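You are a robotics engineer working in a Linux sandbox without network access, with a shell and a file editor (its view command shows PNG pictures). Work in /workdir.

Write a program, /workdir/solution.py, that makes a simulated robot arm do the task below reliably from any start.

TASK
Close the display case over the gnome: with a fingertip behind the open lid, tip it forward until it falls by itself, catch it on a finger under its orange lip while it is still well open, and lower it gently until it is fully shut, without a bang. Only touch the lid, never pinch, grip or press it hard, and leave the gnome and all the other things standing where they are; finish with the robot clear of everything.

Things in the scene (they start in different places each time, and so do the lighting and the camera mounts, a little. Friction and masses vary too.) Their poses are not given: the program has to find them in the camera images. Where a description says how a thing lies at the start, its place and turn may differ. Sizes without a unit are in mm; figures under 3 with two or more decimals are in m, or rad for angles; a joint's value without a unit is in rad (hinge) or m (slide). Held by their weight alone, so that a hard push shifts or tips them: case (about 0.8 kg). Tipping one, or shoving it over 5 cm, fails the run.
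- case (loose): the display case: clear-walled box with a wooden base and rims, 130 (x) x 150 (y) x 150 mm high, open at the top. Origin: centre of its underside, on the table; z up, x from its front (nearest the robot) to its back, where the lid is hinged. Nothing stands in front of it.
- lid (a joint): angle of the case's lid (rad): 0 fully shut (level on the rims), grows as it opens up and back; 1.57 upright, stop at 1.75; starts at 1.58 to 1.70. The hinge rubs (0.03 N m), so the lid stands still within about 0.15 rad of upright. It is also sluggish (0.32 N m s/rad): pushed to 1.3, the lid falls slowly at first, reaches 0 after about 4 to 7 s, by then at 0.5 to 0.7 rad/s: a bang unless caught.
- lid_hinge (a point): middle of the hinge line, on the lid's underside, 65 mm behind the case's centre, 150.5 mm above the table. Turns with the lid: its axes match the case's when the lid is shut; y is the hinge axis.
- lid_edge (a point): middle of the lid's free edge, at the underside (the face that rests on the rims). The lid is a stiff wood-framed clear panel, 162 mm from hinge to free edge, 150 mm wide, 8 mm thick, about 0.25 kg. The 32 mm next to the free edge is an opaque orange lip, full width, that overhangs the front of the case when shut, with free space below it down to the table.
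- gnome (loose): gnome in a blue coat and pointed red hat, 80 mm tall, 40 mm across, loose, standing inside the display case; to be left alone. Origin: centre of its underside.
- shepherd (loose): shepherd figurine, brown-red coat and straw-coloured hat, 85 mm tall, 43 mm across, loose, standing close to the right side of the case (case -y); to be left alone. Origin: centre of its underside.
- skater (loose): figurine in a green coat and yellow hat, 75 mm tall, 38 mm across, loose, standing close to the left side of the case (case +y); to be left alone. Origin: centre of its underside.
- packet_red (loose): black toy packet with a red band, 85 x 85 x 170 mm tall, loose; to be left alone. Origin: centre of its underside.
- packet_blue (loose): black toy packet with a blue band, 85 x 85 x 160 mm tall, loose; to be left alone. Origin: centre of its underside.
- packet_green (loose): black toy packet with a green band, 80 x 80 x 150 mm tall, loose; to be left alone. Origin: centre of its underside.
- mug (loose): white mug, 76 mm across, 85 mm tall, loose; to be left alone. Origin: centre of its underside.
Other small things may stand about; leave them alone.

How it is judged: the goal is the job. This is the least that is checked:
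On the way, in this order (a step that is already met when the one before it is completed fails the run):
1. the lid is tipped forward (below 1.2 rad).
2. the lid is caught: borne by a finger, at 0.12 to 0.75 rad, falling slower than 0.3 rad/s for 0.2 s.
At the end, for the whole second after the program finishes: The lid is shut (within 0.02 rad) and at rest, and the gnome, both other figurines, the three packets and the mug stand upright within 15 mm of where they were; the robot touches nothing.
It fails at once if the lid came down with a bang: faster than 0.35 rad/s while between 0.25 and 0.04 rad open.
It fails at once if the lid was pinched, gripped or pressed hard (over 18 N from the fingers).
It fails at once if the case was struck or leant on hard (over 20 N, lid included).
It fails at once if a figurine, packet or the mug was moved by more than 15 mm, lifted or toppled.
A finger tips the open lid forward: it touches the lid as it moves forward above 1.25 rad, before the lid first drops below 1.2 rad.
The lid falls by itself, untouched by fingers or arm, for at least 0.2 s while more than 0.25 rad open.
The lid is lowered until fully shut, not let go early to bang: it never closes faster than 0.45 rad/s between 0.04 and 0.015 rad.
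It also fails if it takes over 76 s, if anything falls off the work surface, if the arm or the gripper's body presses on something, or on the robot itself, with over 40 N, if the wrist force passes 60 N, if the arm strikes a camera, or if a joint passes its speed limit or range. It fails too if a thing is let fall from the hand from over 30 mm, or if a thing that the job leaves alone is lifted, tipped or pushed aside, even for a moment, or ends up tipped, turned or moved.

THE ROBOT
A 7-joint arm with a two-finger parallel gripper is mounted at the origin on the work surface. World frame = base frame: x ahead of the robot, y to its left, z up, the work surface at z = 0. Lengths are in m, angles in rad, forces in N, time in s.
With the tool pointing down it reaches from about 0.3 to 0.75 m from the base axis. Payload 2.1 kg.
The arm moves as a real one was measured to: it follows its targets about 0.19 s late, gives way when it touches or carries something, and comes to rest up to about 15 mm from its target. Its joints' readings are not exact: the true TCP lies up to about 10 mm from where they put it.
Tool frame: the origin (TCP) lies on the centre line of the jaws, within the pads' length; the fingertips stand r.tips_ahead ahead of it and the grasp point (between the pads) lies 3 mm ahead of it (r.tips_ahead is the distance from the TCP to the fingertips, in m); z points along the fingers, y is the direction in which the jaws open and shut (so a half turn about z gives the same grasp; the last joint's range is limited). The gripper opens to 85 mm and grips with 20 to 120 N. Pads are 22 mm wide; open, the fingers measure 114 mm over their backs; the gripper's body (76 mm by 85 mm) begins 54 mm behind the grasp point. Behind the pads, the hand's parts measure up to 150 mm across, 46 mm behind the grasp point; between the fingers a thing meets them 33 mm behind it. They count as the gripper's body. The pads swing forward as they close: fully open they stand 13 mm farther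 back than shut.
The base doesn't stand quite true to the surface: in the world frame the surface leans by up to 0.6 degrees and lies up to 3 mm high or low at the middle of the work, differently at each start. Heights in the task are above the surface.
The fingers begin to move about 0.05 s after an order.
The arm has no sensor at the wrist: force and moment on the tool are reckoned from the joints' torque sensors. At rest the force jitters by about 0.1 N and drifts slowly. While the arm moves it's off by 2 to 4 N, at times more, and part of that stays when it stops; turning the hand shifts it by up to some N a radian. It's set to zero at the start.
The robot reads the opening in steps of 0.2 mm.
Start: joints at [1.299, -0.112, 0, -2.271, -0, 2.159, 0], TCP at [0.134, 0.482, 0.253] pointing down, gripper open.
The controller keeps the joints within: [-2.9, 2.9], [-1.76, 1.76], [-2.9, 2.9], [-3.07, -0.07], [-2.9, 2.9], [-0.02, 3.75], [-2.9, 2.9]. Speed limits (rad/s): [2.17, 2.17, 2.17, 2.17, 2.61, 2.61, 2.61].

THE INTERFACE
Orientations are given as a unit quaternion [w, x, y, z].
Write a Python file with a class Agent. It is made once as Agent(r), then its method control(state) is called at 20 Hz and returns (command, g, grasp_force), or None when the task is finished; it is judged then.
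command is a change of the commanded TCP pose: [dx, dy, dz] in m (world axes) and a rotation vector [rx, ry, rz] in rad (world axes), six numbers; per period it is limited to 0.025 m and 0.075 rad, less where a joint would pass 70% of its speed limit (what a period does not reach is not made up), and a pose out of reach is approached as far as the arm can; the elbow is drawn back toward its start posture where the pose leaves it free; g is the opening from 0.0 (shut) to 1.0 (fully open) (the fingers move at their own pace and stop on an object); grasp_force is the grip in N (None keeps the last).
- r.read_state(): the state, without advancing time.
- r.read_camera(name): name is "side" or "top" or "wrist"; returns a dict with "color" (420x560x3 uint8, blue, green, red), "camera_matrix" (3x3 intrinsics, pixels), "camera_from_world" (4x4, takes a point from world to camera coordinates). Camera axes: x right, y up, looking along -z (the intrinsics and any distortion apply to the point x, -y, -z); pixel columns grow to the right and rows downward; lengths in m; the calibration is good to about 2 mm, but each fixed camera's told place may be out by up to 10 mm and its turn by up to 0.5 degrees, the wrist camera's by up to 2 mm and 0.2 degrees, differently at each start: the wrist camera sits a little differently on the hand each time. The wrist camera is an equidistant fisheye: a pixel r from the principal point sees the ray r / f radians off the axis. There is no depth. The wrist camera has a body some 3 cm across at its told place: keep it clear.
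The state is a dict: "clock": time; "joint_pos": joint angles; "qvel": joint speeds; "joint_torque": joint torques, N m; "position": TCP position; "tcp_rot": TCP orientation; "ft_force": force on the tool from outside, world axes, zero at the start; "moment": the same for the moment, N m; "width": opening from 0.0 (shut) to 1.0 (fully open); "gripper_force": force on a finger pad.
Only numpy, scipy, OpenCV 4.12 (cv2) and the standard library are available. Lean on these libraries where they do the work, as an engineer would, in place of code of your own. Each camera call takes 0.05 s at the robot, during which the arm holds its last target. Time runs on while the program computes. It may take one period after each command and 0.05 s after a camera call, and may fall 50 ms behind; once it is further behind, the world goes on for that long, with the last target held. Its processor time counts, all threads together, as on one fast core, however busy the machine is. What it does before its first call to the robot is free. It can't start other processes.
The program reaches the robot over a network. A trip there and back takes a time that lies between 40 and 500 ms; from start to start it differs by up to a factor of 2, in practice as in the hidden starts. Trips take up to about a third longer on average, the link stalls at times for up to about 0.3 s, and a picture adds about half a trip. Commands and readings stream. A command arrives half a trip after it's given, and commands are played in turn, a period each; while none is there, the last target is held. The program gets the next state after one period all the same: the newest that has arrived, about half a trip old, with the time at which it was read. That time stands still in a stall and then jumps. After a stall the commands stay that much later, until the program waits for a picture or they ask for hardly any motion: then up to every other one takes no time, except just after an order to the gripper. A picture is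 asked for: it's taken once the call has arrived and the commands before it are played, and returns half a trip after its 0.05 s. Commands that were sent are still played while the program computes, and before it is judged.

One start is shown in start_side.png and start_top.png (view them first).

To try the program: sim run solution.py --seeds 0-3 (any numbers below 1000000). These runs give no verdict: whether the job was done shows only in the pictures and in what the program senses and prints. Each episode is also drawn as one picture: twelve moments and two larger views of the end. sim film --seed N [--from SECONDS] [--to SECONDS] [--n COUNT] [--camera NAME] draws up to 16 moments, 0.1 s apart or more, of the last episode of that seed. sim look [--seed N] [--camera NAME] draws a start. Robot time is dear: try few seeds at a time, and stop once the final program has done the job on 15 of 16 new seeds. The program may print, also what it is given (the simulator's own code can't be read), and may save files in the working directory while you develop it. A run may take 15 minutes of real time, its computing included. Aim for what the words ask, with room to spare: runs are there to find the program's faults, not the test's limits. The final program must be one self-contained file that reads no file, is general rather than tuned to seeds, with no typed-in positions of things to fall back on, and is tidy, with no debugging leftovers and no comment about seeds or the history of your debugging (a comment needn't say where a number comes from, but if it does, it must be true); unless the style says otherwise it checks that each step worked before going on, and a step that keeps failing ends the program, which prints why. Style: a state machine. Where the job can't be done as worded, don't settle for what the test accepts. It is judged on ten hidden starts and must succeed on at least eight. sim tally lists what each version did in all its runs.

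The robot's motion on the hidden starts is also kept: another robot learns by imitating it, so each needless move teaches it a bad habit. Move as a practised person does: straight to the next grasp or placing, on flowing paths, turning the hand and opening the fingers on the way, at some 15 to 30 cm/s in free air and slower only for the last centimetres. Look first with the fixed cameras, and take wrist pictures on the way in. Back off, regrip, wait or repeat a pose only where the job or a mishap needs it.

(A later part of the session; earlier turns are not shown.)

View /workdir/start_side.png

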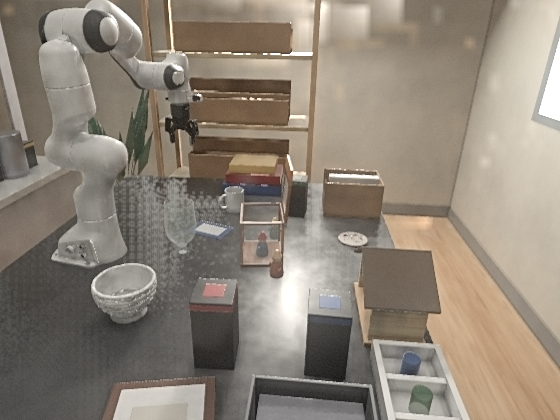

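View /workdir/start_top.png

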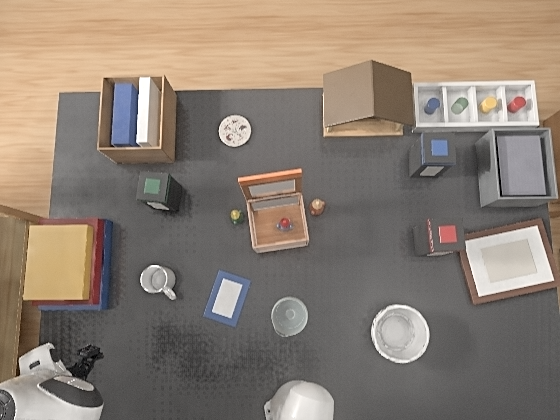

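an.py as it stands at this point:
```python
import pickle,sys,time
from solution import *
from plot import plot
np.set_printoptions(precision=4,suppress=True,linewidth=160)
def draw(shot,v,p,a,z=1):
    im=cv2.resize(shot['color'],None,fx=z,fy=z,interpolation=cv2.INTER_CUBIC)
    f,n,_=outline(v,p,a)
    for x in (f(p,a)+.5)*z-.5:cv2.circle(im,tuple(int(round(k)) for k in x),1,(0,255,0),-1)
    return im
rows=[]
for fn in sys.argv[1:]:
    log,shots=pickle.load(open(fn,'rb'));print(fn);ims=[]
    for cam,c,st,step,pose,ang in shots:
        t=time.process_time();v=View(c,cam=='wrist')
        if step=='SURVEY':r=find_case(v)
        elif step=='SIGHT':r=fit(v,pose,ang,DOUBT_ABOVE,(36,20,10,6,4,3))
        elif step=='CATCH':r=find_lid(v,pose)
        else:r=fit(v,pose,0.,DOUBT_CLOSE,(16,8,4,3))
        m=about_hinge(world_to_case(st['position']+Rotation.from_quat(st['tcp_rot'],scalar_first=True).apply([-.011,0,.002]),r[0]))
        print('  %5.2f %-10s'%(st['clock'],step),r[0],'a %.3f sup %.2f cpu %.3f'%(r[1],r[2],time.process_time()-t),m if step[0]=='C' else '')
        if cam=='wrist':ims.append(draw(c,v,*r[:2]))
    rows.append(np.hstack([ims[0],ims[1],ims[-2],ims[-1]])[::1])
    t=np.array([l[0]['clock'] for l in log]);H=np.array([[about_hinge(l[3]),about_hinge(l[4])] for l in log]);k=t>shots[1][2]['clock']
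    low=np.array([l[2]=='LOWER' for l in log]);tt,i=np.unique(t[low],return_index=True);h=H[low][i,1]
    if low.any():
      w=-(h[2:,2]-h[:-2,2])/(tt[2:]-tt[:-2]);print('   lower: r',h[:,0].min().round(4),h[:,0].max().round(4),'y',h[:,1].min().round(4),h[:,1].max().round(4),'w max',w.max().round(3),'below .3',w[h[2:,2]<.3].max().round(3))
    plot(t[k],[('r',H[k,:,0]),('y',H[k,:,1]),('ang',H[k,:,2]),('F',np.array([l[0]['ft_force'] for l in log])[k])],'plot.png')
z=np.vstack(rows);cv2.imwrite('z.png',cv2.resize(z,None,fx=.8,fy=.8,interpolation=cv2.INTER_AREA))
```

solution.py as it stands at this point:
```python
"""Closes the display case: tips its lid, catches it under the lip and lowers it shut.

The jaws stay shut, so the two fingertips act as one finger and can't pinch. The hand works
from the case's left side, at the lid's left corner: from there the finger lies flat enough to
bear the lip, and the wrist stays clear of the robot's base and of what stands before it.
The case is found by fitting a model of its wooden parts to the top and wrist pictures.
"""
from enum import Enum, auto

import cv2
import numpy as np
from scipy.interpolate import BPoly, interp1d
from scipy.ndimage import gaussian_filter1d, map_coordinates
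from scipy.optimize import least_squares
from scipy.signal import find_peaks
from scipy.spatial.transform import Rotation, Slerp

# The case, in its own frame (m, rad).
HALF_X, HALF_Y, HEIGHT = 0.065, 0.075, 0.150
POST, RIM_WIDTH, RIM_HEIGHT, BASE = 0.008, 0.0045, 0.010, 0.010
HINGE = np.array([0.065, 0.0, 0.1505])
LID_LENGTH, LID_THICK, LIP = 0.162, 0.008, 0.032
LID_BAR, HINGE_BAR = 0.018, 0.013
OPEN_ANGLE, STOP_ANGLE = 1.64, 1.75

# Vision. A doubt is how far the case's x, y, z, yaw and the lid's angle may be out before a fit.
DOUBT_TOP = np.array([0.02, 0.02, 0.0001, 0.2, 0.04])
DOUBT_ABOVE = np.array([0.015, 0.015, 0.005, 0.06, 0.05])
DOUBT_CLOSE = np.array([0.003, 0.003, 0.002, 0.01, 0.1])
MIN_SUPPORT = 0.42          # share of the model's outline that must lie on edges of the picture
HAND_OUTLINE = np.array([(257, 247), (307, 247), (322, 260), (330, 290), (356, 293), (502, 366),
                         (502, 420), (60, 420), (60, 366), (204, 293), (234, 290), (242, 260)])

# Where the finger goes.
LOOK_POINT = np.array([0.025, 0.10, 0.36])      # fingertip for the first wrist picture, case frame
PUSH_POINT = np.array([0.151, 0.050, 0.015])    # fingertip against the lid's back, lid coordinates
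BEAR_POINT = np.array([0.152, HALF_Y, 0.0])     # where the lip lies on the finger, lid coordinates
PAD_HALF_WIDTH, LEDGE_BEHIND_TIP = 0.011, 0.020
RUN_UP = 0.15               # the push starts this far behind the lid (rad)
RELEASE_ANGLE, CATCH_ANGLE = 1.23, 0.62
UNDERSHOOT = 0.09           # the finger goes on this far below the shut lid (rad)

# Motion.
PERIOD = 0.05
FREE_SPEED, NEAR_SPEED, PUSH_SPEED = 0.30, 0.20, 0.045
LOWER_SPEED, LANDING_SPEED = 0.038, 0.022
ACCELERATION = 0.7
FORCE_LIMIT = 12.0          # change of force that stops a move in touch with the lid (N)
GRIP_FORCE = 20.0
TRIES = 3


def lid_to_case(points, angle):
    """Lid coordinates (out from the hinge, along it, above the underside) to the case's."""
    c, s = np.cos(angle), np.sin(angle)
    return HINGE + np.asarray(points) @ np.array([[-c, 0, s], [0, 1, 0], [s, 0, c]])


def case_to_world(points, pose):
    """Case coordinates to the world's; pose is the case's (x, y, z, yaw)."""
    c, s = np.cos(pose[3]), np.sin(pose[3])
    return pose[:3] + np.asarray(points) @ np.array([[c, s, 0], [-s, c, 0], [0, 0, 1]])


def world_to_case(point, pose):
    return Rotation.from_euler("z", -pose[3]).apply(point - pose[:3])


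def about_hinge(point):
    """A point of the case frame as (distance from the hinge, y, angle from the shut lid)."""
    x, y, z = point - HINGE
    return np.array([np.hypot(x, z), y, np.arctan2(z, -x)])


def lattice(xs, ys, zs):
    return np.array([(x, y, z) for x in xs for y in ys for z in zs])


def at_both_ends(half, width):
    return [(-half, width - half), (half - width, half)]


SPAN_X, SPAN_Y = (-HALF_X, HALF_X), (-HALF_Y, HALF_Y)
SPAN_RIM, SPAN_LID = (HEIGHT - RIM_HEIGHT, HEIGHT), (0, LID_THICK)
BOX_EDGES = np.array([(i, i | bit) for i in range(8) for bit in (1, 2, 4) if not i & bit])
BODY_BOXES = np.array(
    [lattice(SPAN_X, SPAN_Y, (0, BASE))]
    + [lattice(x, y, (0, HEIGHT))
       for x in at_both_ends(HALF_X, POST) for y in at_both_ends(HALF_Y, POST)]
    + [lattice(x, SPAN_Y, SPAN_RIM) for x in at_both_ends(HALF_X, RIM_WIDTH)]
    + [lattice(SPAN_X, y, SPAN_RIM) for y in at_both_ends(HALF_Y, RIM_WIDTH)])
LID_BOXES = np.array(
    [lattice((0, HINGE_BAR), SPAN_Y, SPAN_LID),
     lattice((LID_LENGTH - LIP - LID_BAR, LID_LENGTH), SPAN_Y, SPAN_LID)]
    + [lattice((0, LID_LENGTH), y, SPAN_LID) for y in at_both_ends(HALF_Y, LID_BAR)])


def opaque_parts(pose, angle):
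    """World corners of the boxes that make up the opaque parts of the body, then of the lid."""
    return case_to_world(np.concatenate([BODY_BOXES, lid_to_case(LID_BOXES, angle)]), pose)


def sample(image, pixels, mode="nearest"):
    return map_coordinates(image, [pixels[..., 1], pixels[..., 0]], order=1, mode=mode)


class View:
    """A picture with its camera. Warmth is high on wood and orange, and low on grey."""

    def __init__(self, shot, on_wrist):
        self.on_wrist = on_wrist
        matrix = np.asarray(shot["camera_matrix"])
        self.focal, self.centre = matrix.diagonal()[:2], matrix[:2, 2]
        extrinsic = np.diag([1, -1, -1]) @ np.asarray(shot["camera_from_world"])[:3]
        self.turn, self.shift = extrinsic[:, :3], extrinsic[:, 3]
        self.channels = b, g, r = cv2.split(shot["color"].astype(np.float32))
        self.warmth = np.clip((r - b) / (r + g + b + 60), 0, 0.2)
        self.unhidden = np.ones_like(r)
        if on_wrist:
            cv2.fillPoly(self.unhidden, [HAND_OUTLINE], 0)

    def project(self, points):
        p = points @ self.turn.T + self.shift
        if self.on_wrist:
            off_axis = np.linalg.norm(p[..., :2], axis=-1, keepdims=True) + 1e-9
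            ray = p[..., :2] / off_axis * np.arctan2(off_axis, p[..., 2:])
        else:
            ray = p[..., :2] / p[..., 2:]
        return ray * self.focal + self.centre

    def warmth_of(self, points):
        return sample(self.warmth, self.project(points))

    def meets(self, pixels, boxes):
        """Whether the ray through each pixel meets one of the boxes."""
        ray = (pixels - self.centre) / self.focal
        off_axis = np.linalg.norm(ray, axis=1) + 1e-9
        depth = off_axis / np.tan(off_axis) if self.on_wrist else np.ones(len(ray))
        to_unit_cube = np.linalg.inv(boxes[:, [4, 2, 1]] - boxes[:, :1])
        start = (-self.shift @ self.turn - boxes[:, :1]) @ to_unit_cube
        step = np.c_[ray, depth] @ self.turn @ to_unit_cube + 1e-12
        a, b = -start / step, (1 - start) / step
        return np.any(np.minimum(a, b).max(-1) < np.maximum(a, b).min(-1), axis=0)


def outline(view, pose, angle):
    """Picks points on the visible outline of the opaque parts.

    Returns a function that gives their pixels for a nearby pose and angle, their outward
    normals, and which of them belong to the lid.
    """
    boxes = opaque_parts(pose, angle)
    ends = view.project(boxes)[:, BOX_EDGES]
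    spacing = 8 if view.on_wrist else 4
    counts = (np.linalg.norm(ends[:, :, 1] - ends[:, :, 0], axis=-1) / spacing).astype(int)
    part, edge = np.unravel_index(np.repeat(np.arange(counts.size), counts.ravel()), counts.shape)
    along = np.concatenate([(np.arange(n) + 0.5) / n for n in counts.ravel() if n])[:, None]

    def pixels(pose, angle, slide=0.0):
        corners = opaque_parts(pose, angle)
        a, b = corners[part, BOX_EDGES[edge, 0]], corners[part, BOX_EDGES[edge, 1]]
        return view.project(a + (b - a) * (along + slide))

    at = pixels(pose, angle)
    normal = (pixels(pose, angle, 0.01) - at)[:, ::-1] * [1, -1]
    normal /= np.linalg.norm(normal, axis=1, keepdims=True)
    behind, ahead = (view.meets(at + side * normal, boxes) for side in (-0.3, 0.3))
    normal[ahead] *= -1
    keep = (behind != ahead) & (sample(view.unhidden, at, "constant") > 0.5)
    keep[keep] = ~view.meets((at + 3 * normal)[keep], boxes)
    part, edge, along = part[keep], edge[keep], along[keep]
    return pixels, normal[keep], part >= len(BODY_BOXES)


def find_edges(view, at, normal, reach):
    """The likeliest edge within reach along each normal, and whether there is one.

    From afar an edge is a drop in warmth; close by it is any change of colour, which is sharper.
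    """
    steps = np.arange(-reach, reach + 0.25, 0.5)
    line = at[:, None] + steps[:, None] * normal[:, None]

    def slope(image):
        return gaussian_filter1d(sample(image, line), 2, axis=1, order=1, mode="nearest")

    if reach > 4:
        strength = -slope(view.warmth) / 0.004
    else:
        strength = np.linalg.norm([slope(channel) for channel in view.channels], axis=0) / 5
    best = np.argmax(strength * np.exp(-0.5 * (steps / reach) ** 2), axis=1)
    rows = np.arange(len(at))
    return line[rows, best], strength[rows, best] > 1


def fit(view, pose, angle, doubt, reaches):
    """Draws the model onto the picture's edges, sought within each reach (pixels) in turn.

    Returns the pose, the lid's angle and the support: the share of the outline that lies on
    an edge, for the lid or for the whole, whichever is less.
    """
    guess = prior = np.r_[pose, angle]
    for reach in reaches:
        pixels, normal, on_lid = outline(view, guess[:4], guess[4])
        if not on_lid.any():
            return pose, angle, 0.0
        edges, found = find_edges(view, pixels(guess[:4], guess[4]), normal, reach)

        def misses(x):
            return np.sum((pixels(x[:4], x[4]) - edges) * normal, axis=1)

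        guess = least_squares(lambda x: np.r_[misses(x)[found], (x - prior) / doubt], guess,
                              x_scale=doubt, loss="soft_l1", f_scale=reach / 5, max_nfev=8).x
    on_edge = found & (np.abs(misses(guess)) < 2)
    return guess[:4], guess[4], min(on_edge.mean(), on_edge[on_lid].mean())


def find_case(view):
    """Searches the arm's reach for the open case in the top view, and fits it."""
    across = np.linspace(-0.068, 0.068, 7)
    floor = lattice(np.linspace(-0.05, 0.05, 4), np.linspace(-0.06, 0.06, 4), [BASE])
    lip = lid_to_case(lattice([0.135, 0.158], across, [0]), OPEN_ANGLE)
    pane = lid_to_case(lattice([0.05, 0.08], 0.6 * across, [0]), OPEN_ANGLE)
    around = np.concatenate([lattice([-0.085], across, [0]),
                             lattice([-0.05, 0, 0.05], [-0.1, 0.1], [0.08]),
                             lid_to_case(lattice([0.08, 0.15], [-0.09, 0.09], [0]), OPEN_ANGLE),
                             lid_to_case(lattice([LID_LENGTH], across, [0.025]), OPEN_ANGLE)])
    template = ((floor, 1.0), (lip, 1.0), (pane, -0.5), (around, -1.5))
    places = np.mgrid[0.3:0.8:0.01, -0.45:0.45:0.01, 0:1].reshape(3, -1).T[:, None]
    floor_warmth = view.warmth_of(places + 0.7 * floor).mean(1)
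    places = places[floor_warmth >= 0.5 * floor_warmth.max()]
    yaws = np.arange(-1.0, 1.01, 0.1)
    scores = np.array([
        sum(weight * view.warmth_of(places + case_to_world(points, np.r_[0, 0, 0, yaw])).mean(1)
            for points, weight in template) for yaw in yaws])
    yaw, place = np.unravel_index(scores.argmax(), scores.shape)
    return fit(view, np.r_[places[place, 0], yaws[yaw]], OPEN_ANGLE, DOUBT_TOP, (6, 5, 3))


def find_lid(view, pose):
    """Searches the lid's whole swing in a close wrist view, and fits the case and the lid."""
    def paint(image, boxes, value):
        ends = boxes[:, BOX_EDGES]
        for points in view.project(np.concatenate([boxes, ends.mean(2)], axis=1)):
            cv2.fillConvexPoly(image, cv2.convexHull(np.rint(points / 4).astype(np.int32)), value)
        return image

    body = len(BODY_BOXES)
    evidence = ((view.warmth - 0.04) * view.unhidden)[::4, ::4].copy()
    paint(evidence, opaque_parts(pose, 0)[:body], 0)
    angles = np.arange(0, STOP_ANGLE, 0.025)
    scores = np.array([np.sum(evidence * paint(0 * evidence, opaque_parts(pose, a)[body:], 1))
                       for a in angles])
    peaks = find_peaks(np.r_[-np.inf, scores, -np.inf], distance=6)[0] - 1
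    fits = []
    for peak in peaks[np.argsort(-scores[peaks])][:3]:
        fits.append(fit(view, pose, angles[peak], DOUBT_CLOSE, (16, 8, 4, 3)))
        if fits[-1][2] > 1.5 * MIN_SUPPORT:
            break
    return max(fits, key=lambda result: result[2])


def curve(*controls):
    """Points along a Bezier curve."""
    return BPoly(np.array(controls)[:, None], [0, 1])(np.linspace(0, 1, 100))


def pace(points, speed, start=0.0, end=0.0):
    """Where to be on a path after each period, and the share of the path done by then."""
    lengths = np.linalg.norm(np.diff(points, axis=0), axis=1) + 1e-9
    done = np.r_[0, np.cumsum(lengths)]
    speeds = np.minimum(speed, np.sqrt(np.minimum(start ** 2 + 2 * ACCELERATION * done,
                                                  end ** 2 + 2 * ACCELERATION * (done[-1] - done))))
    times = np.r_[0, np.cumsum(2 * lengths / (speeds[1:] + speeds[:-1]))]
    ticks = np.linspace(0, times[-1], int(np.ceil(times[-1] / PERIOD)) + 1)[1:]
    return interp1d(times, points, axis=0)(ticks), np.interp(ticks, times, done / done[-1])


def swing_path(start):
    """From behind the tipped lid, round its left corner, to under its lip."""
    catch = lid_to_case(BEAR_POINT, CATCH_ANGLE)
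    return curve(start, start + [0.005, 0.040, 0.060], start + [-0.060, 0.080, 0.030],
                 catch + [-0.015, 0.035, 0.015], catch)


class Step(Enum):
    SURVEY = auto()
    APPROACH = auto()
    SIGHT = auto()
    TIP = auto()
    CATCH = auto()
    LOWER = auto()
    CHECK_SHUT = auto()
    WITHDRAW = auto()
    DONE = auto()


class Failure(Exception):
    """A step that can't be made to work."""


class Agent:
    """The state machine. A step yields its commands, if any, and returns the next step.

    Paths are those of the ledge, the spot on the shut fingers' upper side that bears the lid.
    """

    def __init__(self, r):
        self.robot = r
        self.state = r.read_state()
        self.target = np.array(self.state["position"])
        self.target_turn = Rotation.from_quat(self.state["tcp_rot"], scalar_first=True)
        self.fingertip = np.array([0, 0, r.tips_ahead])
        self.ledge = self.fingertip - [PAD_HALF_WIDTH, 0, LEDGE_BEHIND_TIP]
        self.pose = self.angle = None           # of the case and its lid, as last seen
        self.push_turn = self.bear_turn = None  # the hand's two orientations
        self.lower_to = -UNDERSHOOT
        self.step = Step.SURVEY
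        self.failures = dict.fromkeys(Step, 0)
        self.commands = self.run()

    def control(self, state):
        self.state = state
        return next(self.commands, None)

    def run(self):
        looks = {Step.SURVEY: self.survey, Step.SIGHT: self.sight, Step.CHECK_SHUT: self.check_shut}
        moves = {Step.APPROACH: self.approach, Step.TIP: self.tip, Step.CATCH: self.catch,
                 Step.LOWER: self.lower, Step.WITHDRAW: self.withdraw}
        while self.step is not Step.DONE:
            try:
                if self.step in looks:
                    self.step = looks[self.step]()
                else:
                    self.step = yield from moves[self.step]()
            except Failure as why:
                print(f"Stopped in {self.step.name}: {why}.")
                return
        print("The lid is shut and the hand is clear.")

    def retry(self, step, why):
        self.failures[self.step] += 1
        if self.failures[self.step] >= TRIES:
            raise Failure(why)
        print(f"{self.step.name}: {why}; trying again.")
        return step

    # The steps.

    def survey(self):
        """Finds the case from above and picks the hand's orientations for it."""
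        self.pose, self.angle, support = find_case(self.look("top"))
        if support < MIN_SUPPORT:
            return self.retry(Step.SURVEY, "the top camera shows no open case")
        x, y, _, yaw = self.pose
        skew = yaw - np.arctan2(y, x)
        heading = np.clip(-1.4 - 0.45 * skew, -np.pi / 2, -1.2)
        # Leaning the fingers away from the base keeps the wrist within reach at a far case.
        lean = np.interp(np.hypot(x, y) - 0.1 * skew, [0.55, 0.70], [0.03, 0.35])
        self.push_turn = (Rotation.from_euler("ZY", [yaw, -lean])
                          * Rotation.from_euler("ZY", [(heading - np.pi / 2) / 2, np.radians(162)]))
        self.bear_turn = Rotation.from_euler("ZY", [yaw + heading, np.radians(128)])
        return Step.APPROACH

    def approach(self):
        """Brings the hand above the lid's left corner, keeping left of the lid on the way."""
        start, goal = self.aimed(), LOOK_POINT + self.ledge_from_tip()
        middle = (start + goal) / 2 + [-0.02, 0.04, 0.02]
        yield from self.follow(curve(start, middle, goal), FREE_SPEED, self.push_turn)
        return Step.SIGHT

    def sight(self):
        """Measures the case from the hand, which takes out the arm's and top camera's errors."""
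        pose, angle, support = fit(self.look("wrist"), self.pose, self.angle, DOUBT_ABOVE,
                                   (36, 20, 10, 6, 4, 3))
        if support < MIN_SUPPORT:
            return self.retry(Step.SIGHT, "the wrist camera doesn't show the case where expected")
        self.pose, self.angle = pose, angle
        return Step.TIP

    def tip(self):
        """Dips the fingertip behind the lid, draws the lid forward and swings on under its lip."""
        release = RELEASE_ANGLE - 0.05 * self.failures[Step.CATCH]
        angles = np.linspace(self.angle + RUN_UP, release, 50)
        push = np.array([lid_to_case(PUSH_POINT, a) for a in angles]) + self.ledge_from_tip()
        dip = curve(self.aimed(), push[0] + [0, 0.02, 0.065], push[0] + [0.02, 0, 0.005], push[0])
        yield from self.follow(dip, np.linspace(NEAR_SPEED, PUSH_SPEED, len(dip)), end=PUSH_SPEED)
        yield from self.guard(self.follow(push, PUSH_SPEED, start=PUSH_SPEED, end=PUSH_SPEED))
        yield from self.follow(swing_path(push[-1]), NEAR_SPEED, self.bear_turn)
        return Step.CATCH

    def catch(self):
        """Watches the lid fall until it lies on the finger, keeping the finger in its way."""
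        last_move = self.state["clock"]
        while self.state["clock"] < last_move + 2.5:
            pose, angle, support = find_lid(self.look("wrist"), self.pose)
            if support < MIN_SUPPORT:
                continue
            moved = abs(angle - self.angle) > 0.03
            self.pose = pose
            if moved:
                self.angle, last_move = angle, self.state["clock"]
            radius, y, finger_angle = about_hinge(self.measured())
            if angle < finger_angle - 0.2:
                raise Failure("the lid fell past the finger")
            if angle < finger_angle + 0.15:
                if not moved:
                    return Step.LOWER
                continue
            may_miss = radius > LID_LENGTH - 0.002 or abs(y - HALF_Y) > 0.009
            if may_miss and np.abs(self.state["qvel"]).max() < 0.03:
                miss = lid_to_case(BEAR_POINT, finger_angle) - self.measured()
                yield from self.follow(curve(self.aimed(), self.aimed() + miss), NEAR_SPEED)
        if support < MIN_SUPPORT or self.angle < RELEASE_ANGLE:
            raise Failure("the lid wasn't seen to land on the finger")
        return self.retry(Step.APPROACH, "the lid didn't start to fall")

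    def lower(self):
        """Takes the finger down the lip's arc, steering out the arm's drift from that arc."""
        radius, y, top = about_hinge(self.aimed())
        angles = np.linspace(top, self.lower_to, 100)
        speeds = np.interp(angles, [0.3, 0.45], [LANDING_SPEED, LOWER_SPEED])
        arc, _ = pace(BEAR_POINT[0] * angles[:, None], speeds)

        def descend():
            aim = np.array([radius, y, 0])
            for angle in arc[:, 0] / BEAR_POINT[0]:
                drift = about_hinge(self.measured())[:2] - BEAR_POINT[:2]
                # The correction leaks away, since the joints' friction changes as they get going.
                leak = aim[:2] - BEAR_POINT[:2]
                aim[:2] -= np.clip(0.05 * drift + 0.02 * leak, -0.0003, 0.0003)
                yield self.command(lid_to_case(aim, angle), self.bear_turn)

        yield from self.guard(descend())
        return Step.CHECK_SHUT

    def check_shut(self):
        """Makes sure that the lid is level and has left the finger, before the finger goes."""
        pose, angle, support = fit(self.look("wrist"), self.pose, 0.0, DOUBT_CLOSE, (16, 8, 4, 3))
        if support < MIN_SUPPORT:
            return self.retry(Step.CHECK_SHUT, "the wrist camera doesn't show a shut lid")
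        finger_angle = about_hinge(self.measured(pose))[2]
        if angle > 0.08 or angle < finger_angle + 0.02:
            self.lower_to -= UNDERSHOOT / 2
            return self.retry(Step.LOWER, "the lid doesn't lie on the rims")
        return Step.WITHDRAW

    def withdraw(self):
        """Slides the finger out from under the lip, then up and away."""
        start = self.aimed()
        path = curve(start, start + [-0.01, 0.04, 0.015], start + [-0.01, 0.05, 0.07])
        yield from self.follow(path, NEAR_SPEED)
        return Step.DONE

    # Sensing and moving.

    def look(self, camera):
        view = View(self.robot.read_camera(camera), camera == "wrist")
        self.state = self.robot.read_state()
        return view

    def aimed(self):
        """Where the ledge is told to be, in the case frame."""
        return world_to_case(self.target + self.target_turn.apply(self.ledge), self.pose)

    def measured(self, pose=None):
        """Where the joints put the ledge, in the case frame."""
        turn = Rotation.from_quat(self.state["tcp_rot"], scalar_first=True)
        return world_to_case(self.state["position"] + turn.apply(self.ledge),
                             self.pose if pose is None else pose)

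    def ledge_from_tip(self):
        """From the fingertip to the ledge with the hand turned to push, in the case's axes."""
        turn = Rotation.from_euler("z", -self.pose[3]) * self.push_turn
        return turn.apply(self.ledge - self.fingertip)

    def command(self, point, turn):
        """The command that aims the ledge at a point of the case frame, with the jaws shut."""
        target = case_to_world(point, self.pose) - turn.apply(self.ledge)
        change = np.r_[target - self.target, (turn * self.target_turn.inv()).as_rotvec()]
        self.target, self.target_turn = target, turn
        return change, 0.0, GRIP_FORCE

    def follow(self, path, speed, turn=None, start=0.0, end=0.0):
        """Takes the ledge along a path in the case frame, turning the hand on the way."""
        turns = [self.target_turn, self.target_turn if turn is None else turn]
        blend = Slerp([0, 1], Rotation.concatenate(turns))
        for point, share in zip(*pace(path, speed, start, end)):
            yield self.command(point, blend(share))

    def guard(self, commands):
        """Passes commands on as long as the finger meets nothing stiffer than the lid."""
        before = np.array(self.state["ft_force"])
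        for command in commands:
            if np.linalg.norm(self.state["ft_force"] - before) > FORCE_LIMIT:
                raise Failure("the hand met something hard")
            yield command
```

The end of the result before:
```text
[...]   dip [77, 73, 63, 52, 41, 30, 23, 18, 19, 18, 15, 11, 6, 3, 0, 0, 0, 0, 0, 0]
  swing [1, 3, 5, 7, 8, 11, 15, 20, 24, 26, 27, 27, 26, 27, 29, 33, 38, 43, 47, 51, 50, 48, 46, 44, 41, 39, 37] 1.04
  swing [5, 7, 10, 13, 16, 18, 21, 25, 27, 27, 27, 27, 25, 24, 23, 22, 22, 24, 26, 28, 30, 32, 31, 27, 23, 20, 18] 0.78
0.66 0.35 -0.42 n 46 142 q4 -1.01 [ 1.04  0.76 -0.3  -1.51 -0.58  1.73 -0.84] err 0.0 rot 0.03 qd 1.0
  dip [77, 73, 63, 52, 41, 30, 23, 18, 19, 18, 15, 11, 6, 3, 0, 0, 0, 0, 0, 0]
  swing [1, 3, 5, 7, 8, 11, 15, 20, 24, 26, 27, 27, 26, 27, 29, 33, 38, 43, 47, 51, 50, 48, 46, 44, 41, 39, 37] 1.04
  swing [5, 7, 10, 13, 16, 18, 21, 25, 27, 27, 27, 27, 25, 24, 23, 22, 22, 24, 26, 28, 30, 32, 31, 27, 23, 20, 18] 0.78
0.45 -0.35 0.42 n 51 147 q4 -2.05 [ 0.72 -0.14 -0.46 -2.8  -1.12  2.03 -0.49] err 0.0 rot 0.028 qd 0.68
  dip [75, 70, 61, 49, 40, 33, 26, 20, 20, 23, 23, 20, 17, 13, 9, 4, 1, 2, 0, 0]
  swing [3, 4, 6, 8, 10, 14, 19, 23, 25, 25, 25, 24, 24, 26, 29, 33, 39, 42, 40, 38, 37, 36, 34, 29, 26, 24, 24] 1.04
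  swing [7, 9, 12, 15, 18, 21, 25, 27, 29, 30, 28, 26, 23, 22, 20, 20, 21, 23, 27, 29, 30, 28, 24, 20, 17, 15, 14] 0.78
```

```bash
cd /workdir; cat > st.py <<'E'
import pickle,sys
from solution import *
import solution
rng=np.random.default_rng(0)
for fn in sys.argv[1:]:
    log,shots=pickle.load(open(fn,'rb'));v=View(shots[1][1],True);pose,a=shots[2][4:6];bad=[];good=[]
    for i in range(30):
        d=rng.uniform(-1,1,5)*[.028,.028,.008,.08,.08]
        f=getattr(solution,'refit_case',lambda v,p,a:fit(v,p,a,DOUBT_ABOVE,(36,20,10,6,4,3)))
        p,b,s=f(v,pose+d[:4],a+d[4]);e=max(np.linalg.norm(case_to_world(lid_to_case(PUSH_POINT,x),p)-case_to_world(lid_to_case(PUSH_POINT,y),pose)) for x,y in((b,a),(.6,.6)))
        (bad if e>.005 else good).append((int(e*1000),round(float(s),2)))
    print(fn,'good',len(good),'min sup',min(g[1] for g in good),'bad',bad)
E
OMP_NUM_THREADS=1 python3 st.py data/r_*
```

```text
data/r_461_544.pkl good 30 min sup 0.94 bad []
data/r_513_457.pkl good 27 min sup 0.85 bad [(52, 0.28), (5, 0.78), (114, 0.4)]
data/r_533_468.pkl good 27 min sup 0.97 bad [(46, 0.29), (46, 0.27), (79, 0.34)]
data/r_546_427.pkl good 28 min sup 0.83 bad [(54, 0.31), (54, 0.3)]
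data/r_571_675.pkl good 29 min sup 0.89 bad [(254, 0.52)]
data/r_582_471.pkl good 28 min sup 0.74 bad [(39, 0.2), (40, 0.18)]
data/r_617_536.pkl good 29 min sup 0.97 bad [(46, 0.44)]
```

```bash
cd /workdir; python3 - <<'E'
s=open('solution.py').read()
def rep(a,b):
    global s
    assert a in s,a
    s=s.replace(a,b)
i=s.index('def find_case');j=s.index('def find_lid')
s=s[:i]+'''def best_match(view, places, yaws):
    """The pose at which the open case's floor and lip look warm, and its pane and margin don't."""
    across = np.linspace(-0.068, 0.068, 7)
    lip = lid_to_case(lattice([0.135, 0.158], across, [0]), OPEN_ANGLE)
    pane = lid_to_case(lattice([0.05, 0.08], 0.6 * across, [0]), OPEN_ANGLE)
    margin = np.concatenate([lattice([-0.085], across, [0]),
                             lattice([-0.05, 0, 0.05], [-0.1, 0.1], [0.08]),
                             lid_to_case(lattice([0.08, 0.15], [-0.09, 0.09], [0]), OPEN_ANGLE),
                             lid_to_case(lattice([LID_LENGTH], across, [0.025]), OPEN_ANGLE)])
    template = ((FLOOR, 1.0), (lip, 1.0), (pane, -0.5), (margin, -1.5))

    def score(yaw):
        turned = ((case_to_world(points, np.r_[0, 0, 0, yaw]), w) for points, w in template)
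        return sum(w * view.warmth_of(places[:, None] + points).mean(1) for points, w in turned)

    scores = np.array([score(yaw) for yaw in yaws])
    yaw, place = np.unravel_index(scores.argmax(), scores.shape)
    return np.r_[places[place], yaws[yaw]]


def find_case(view):
    """Searches the arm's reach for the open case in the top view, and fits it."""
    places = lattice(np.arange(0.3, 0.8, 0.01), np.arange(-0.45, 0.45, 0.01), [0])
    warmth = view.warmth_of(places[:, None] + 0.7 * FLOOR).mean(1)
    pose = best_match(view, places[warmth >= 0.5 * warmth.max()], np.linspace(-1, 1, 21))
    return fit(view, pose, OPEN_ANGLE, DOUBT_TOP, (6, 5, 3))


def refit_case(view, pose, angle):
    """Fits the open case in a wrist view from above, from a rough pose and from a search near it."""
    offsets = np.linspace(-0.04, 0.04, 17)
    match = best_match(view, pose[:3] + lattice(offsets, offsets, [0]),
                       pose[3] + np.linspace(-0.1, 0.1, 5))
    fits = [fit(view, start, angle, DOUBT_ABOVE, (30, 18, 10, 6, 4, 3)) for start in (pose, match)]
    return max(fits, key=lambda result: result[2])


'''+s[j:]
rep('''    fits = [fit(view, start, angle, DOUBT_ABOVE, (30, 18, 10, 6, 4, 3)) for start in (pose, match)]
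    return max(fits, key=lambda result: result[2])
''','''    return first_good(fit(view, start, angle, DOUBT_ABOVE, (30, 18, 10, 6, 4, 3))
                      for start in (match, pose))
''')
rep('''    fits = []
    for peak in peaks[np.argsort(-scores[peaks])][:3]:
        fits.append(fit(view, pose, angles[peak], DOUBT_CLOSE, (16, 8, 4, 3)))
        if fits[-1][2] > 1.5 * MIN_SUPPORT:
            break
    return max(fits, key=lambda result: result[2])
''','''    return first_good(fit(view, pose, angles[peak], DOUBT_CLOSE, (16, 8, 4, 3))
                      for peak in peaks[np.argsort(-scores[peaks])][:3])
''')
rep('def best_match','''def first_good(fits):
    """The first well supported fit, or else the best."""
    tried = []
    for result in fits:
        tried.append(result)
        if result[2] > GOOD_SUPPORT:
            break
    return max(tried, key=lambda result: result[2])


def best_match''')
rep("from above, from a rough pose and from a search near it.","from above, given its rough pose.")
rep("""

def opaque_parts""","""FLOOR = lattice(np.linspace(-0.05, 0.05, 4), np.linspace(-0.06, 0.06, 4), [BASE])


def opaque_parts""")
rep("MIN_SUPPORT = 0.42          # share of the model's outline that must lie on edges of the picture\n","MIN_SUPPORT, GOOD_SUPPORT = 0.45, 0.65  # shares of the model's outline that lie on edges\n# The shut hand's outline in the wrist picture (pixels).\n")
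rep('''fit(self.look("wrist"), self.pose, self.angle, DOUBT_ABOVE,
                                   (36, 20, 10, 6, 4, 3))''','refit_case(self.look("wrist"), self.pose, self.angle)')
open('solution.py','w').write(s)
E
sed -i 's/fit(v,pose,ang,DOUBT_ABOVE,(36,20,10,6,4,3))/refit_case(v,pose,ang)/' an.py
export OMP_NUM_THREADS=1; python3 st.py data/r_*; python3 an.py data/r_* | grep -E "SIGHT|SURVEY"
```

```text
data/r_461_544.pkl good 30 min sup 0.94 bad []
data/r_513_457.pkl good 30 min sup 0.87 bad []
data/r_533_468.pkl good 30 min sup 0.97 bad []
data/r_546_427.pkl good 30 min sup 0.83 bad []
data/r_571_675.pkl good 30 min sup 0.89 bad []
data/r_582_471.pkl good 30 min sup 0.74 bad []
data/r_617_536.pkl good 30 min sup 0.96 bad []
   0.30 SURVEY     [0.4612 0.0443 0.     0.1931] a 1.735 sup 0.85 cpu 0.114 
   2.84 SIGHT      [0.4678 0.0453 0.0034 0.2289] a 1.778 sup 0.94 cpu 0.093 
   0.20 SURVEY     [ 0.5134 -0.0423 -0.     -0.2184] a 1.691 sup 0.89 cpu 0.151 
   3.08 SIGHT      [ 0.5214 -0.0485  0.0028 -0.1672] a 1.711 sup 0.86 cpu 0.095 
   0.26 SURVEY     [ 0.534  -0.0318  0.     -0.3191] a 1.671 sup 0.94 cpu 0.085 
   3.26 SIGHT      [ 0.534  -0.0379  0.0033 -0.2664] a 1.660 sup 0.97 cpu 0.060 
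   0.24 SURVEY     [ 0.547  -0.0722  0.     -0.4821] a 1.657 sup 0.94 cpu 0.186 
   3.40 SIGHT      [ 0.5579 -0.0803  0.0043 -0.4233] a 1.669 sup 0.84 cpu 0.109 
   0.19 SURVEY     [ 0.5712  0.1759 -0.      0.017 ] a 1.621 sup 0.86 cpu 0.158 
   2.76 SIGHT      [0.5778 0.1718 0.005  0.0495] a 1.644 sup 0.89 cpu 0.093 
   0.28 SURVEY     [ 0.5824 -0.0281  0.      0.2273] a 1.620 sup 0.91 cpu 0.148 
   3.27 SIGHT      [ 0.5883 -0.0247  0.0017  0.2665] a 1.601 sup 0.74 cpu 0.115 
   0.27 SURVEY     [ 0.6173  0.0365 -0.      0.2219] a 1.611 sup 0.96 cpu 0.142 
   3.17 SIGHT      [0.637  0.0197 0.0012 0.2588] a 1.605 sup 0.97 cpu 0.102
```

```bash
cd /workdir; python3 - <<'E'
s=open('solution.py').read()
def rep(a,b):
    global s
    assert a in s,a
    s=s.replace(a,b)
rep('''                if not moved:
''','''                if not moved:
                    print(f"The lid lies on the finger at {angle:.2f} rad, "
                          f"{1000 * (LID_LENGTH - radius):.0f} mm in from its edge.")
''')
rep('''        return Step.WITHDRAW
''','''        print(f"The lid is seen at {angle:.2f} rad, the finger below it at {finger_angle:.2f} rad.")
        return Step.WITHDRAW
''')
rep('''        skew = yaw - np.arctan2(y, x)
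''','''        skew = yaw - np.arctan2(y, x)
        # The fingers point nearly along the hinge, the more so the nearer that brings the wrist
        # to the base.
''')
rep('''the more so the nearer that brings the wrist
        # to the base.''','''and quite along it where the case's left
        # side is turned toward the base, which would crowd the wrist.''')
open('solution.py','w').write(s)
E
cp solution.py frozen.py; sim run solution.py --seeds 100-103 | tee o1.txt
cat > mon.py <<'E'
import cv2,sys,numpy as np
I=[cv2.imread(f) for f in sys.argv[1:]];cv2.imwrite('z.png',cv2.resize(np.vstack([np.hstack(I[:2]),np.hstack(I[2:])]),None,fx=.85,fy=.85,interpolation=cv2.INTER_AREA))
E
python3 mon.py $(grep -o '/workdir/pics.*png' o1.txt)
```

View /workdir/z.png

```text
seed 100: ran (17.28 s, 0.13 s of it while the program computed)
  peaks (forces smoothed over 0.04 s; joint_speed as a share of its limit): {'wrist_N': 1.78, 'joint_speed': 0.23}
  printed:
    The lid lies on the finger at 0.62 rad, 16 mm in from its edge.
    The lid is seen at 0.03 rad, the finger below it at -0.06 rad.
    The lid is shut and the hand is clear.
seed 101: ran (16.6 s, 0.31 s of it while the program computed)
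  peaks (forces smoothed over 0.04 s; joint_speed as a share of its limit): {'wrist_N': 1.81, 'joint_speed': 0.25}
  printed:
    The lid lies on the finger at 0.63 rad, 12 mm in from its edge.
    The lid is seen at 0.02 rad, the finger below it at -0.06 rad.
    The lid is shut and the hand is clear.
seed 102: ran (17.75 s, 0.12 s of it while the program computed)
  peaks (forces smoothed over 0.04 s; joint_speed as a share of its limit): {'wrist_N': 1.73, 'joint_speed': 0.22}
  printed:
    The lid lies on the finger at 0.59 rad, 15 mm in from its edge.
    The lid is seen at 0.03 rad, the finger below it at -0.07 rad.
    The lid is shut and the hand is clear.
seed 103: ran (17.82 s, 0.23 s of it while the program computed)
  peaks (forces smoothed over 0.04 s; joint_speed as a share of its limit): {'wrist_N': 1.74, 'joint_speed': 0.26}
  printed:
    The lid lies on the finger at 0.57 rad, 17 mm in from its edge.
    The lid is seen at -0.01 rad, the finger below it at -0.09 rad.
    The lid is shut and the hand is clear.
seed 100 drawn, picture: /workdir/pics/film_21_100.png
seed 101 drawn, picture: /workdir/pics/film_21_101.png
seed 102 drawn, picture: /workdir/pics/film_21_102.png
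seed 103 drawn, picture: /workdir/pics/film_21_103.png
4 run
```

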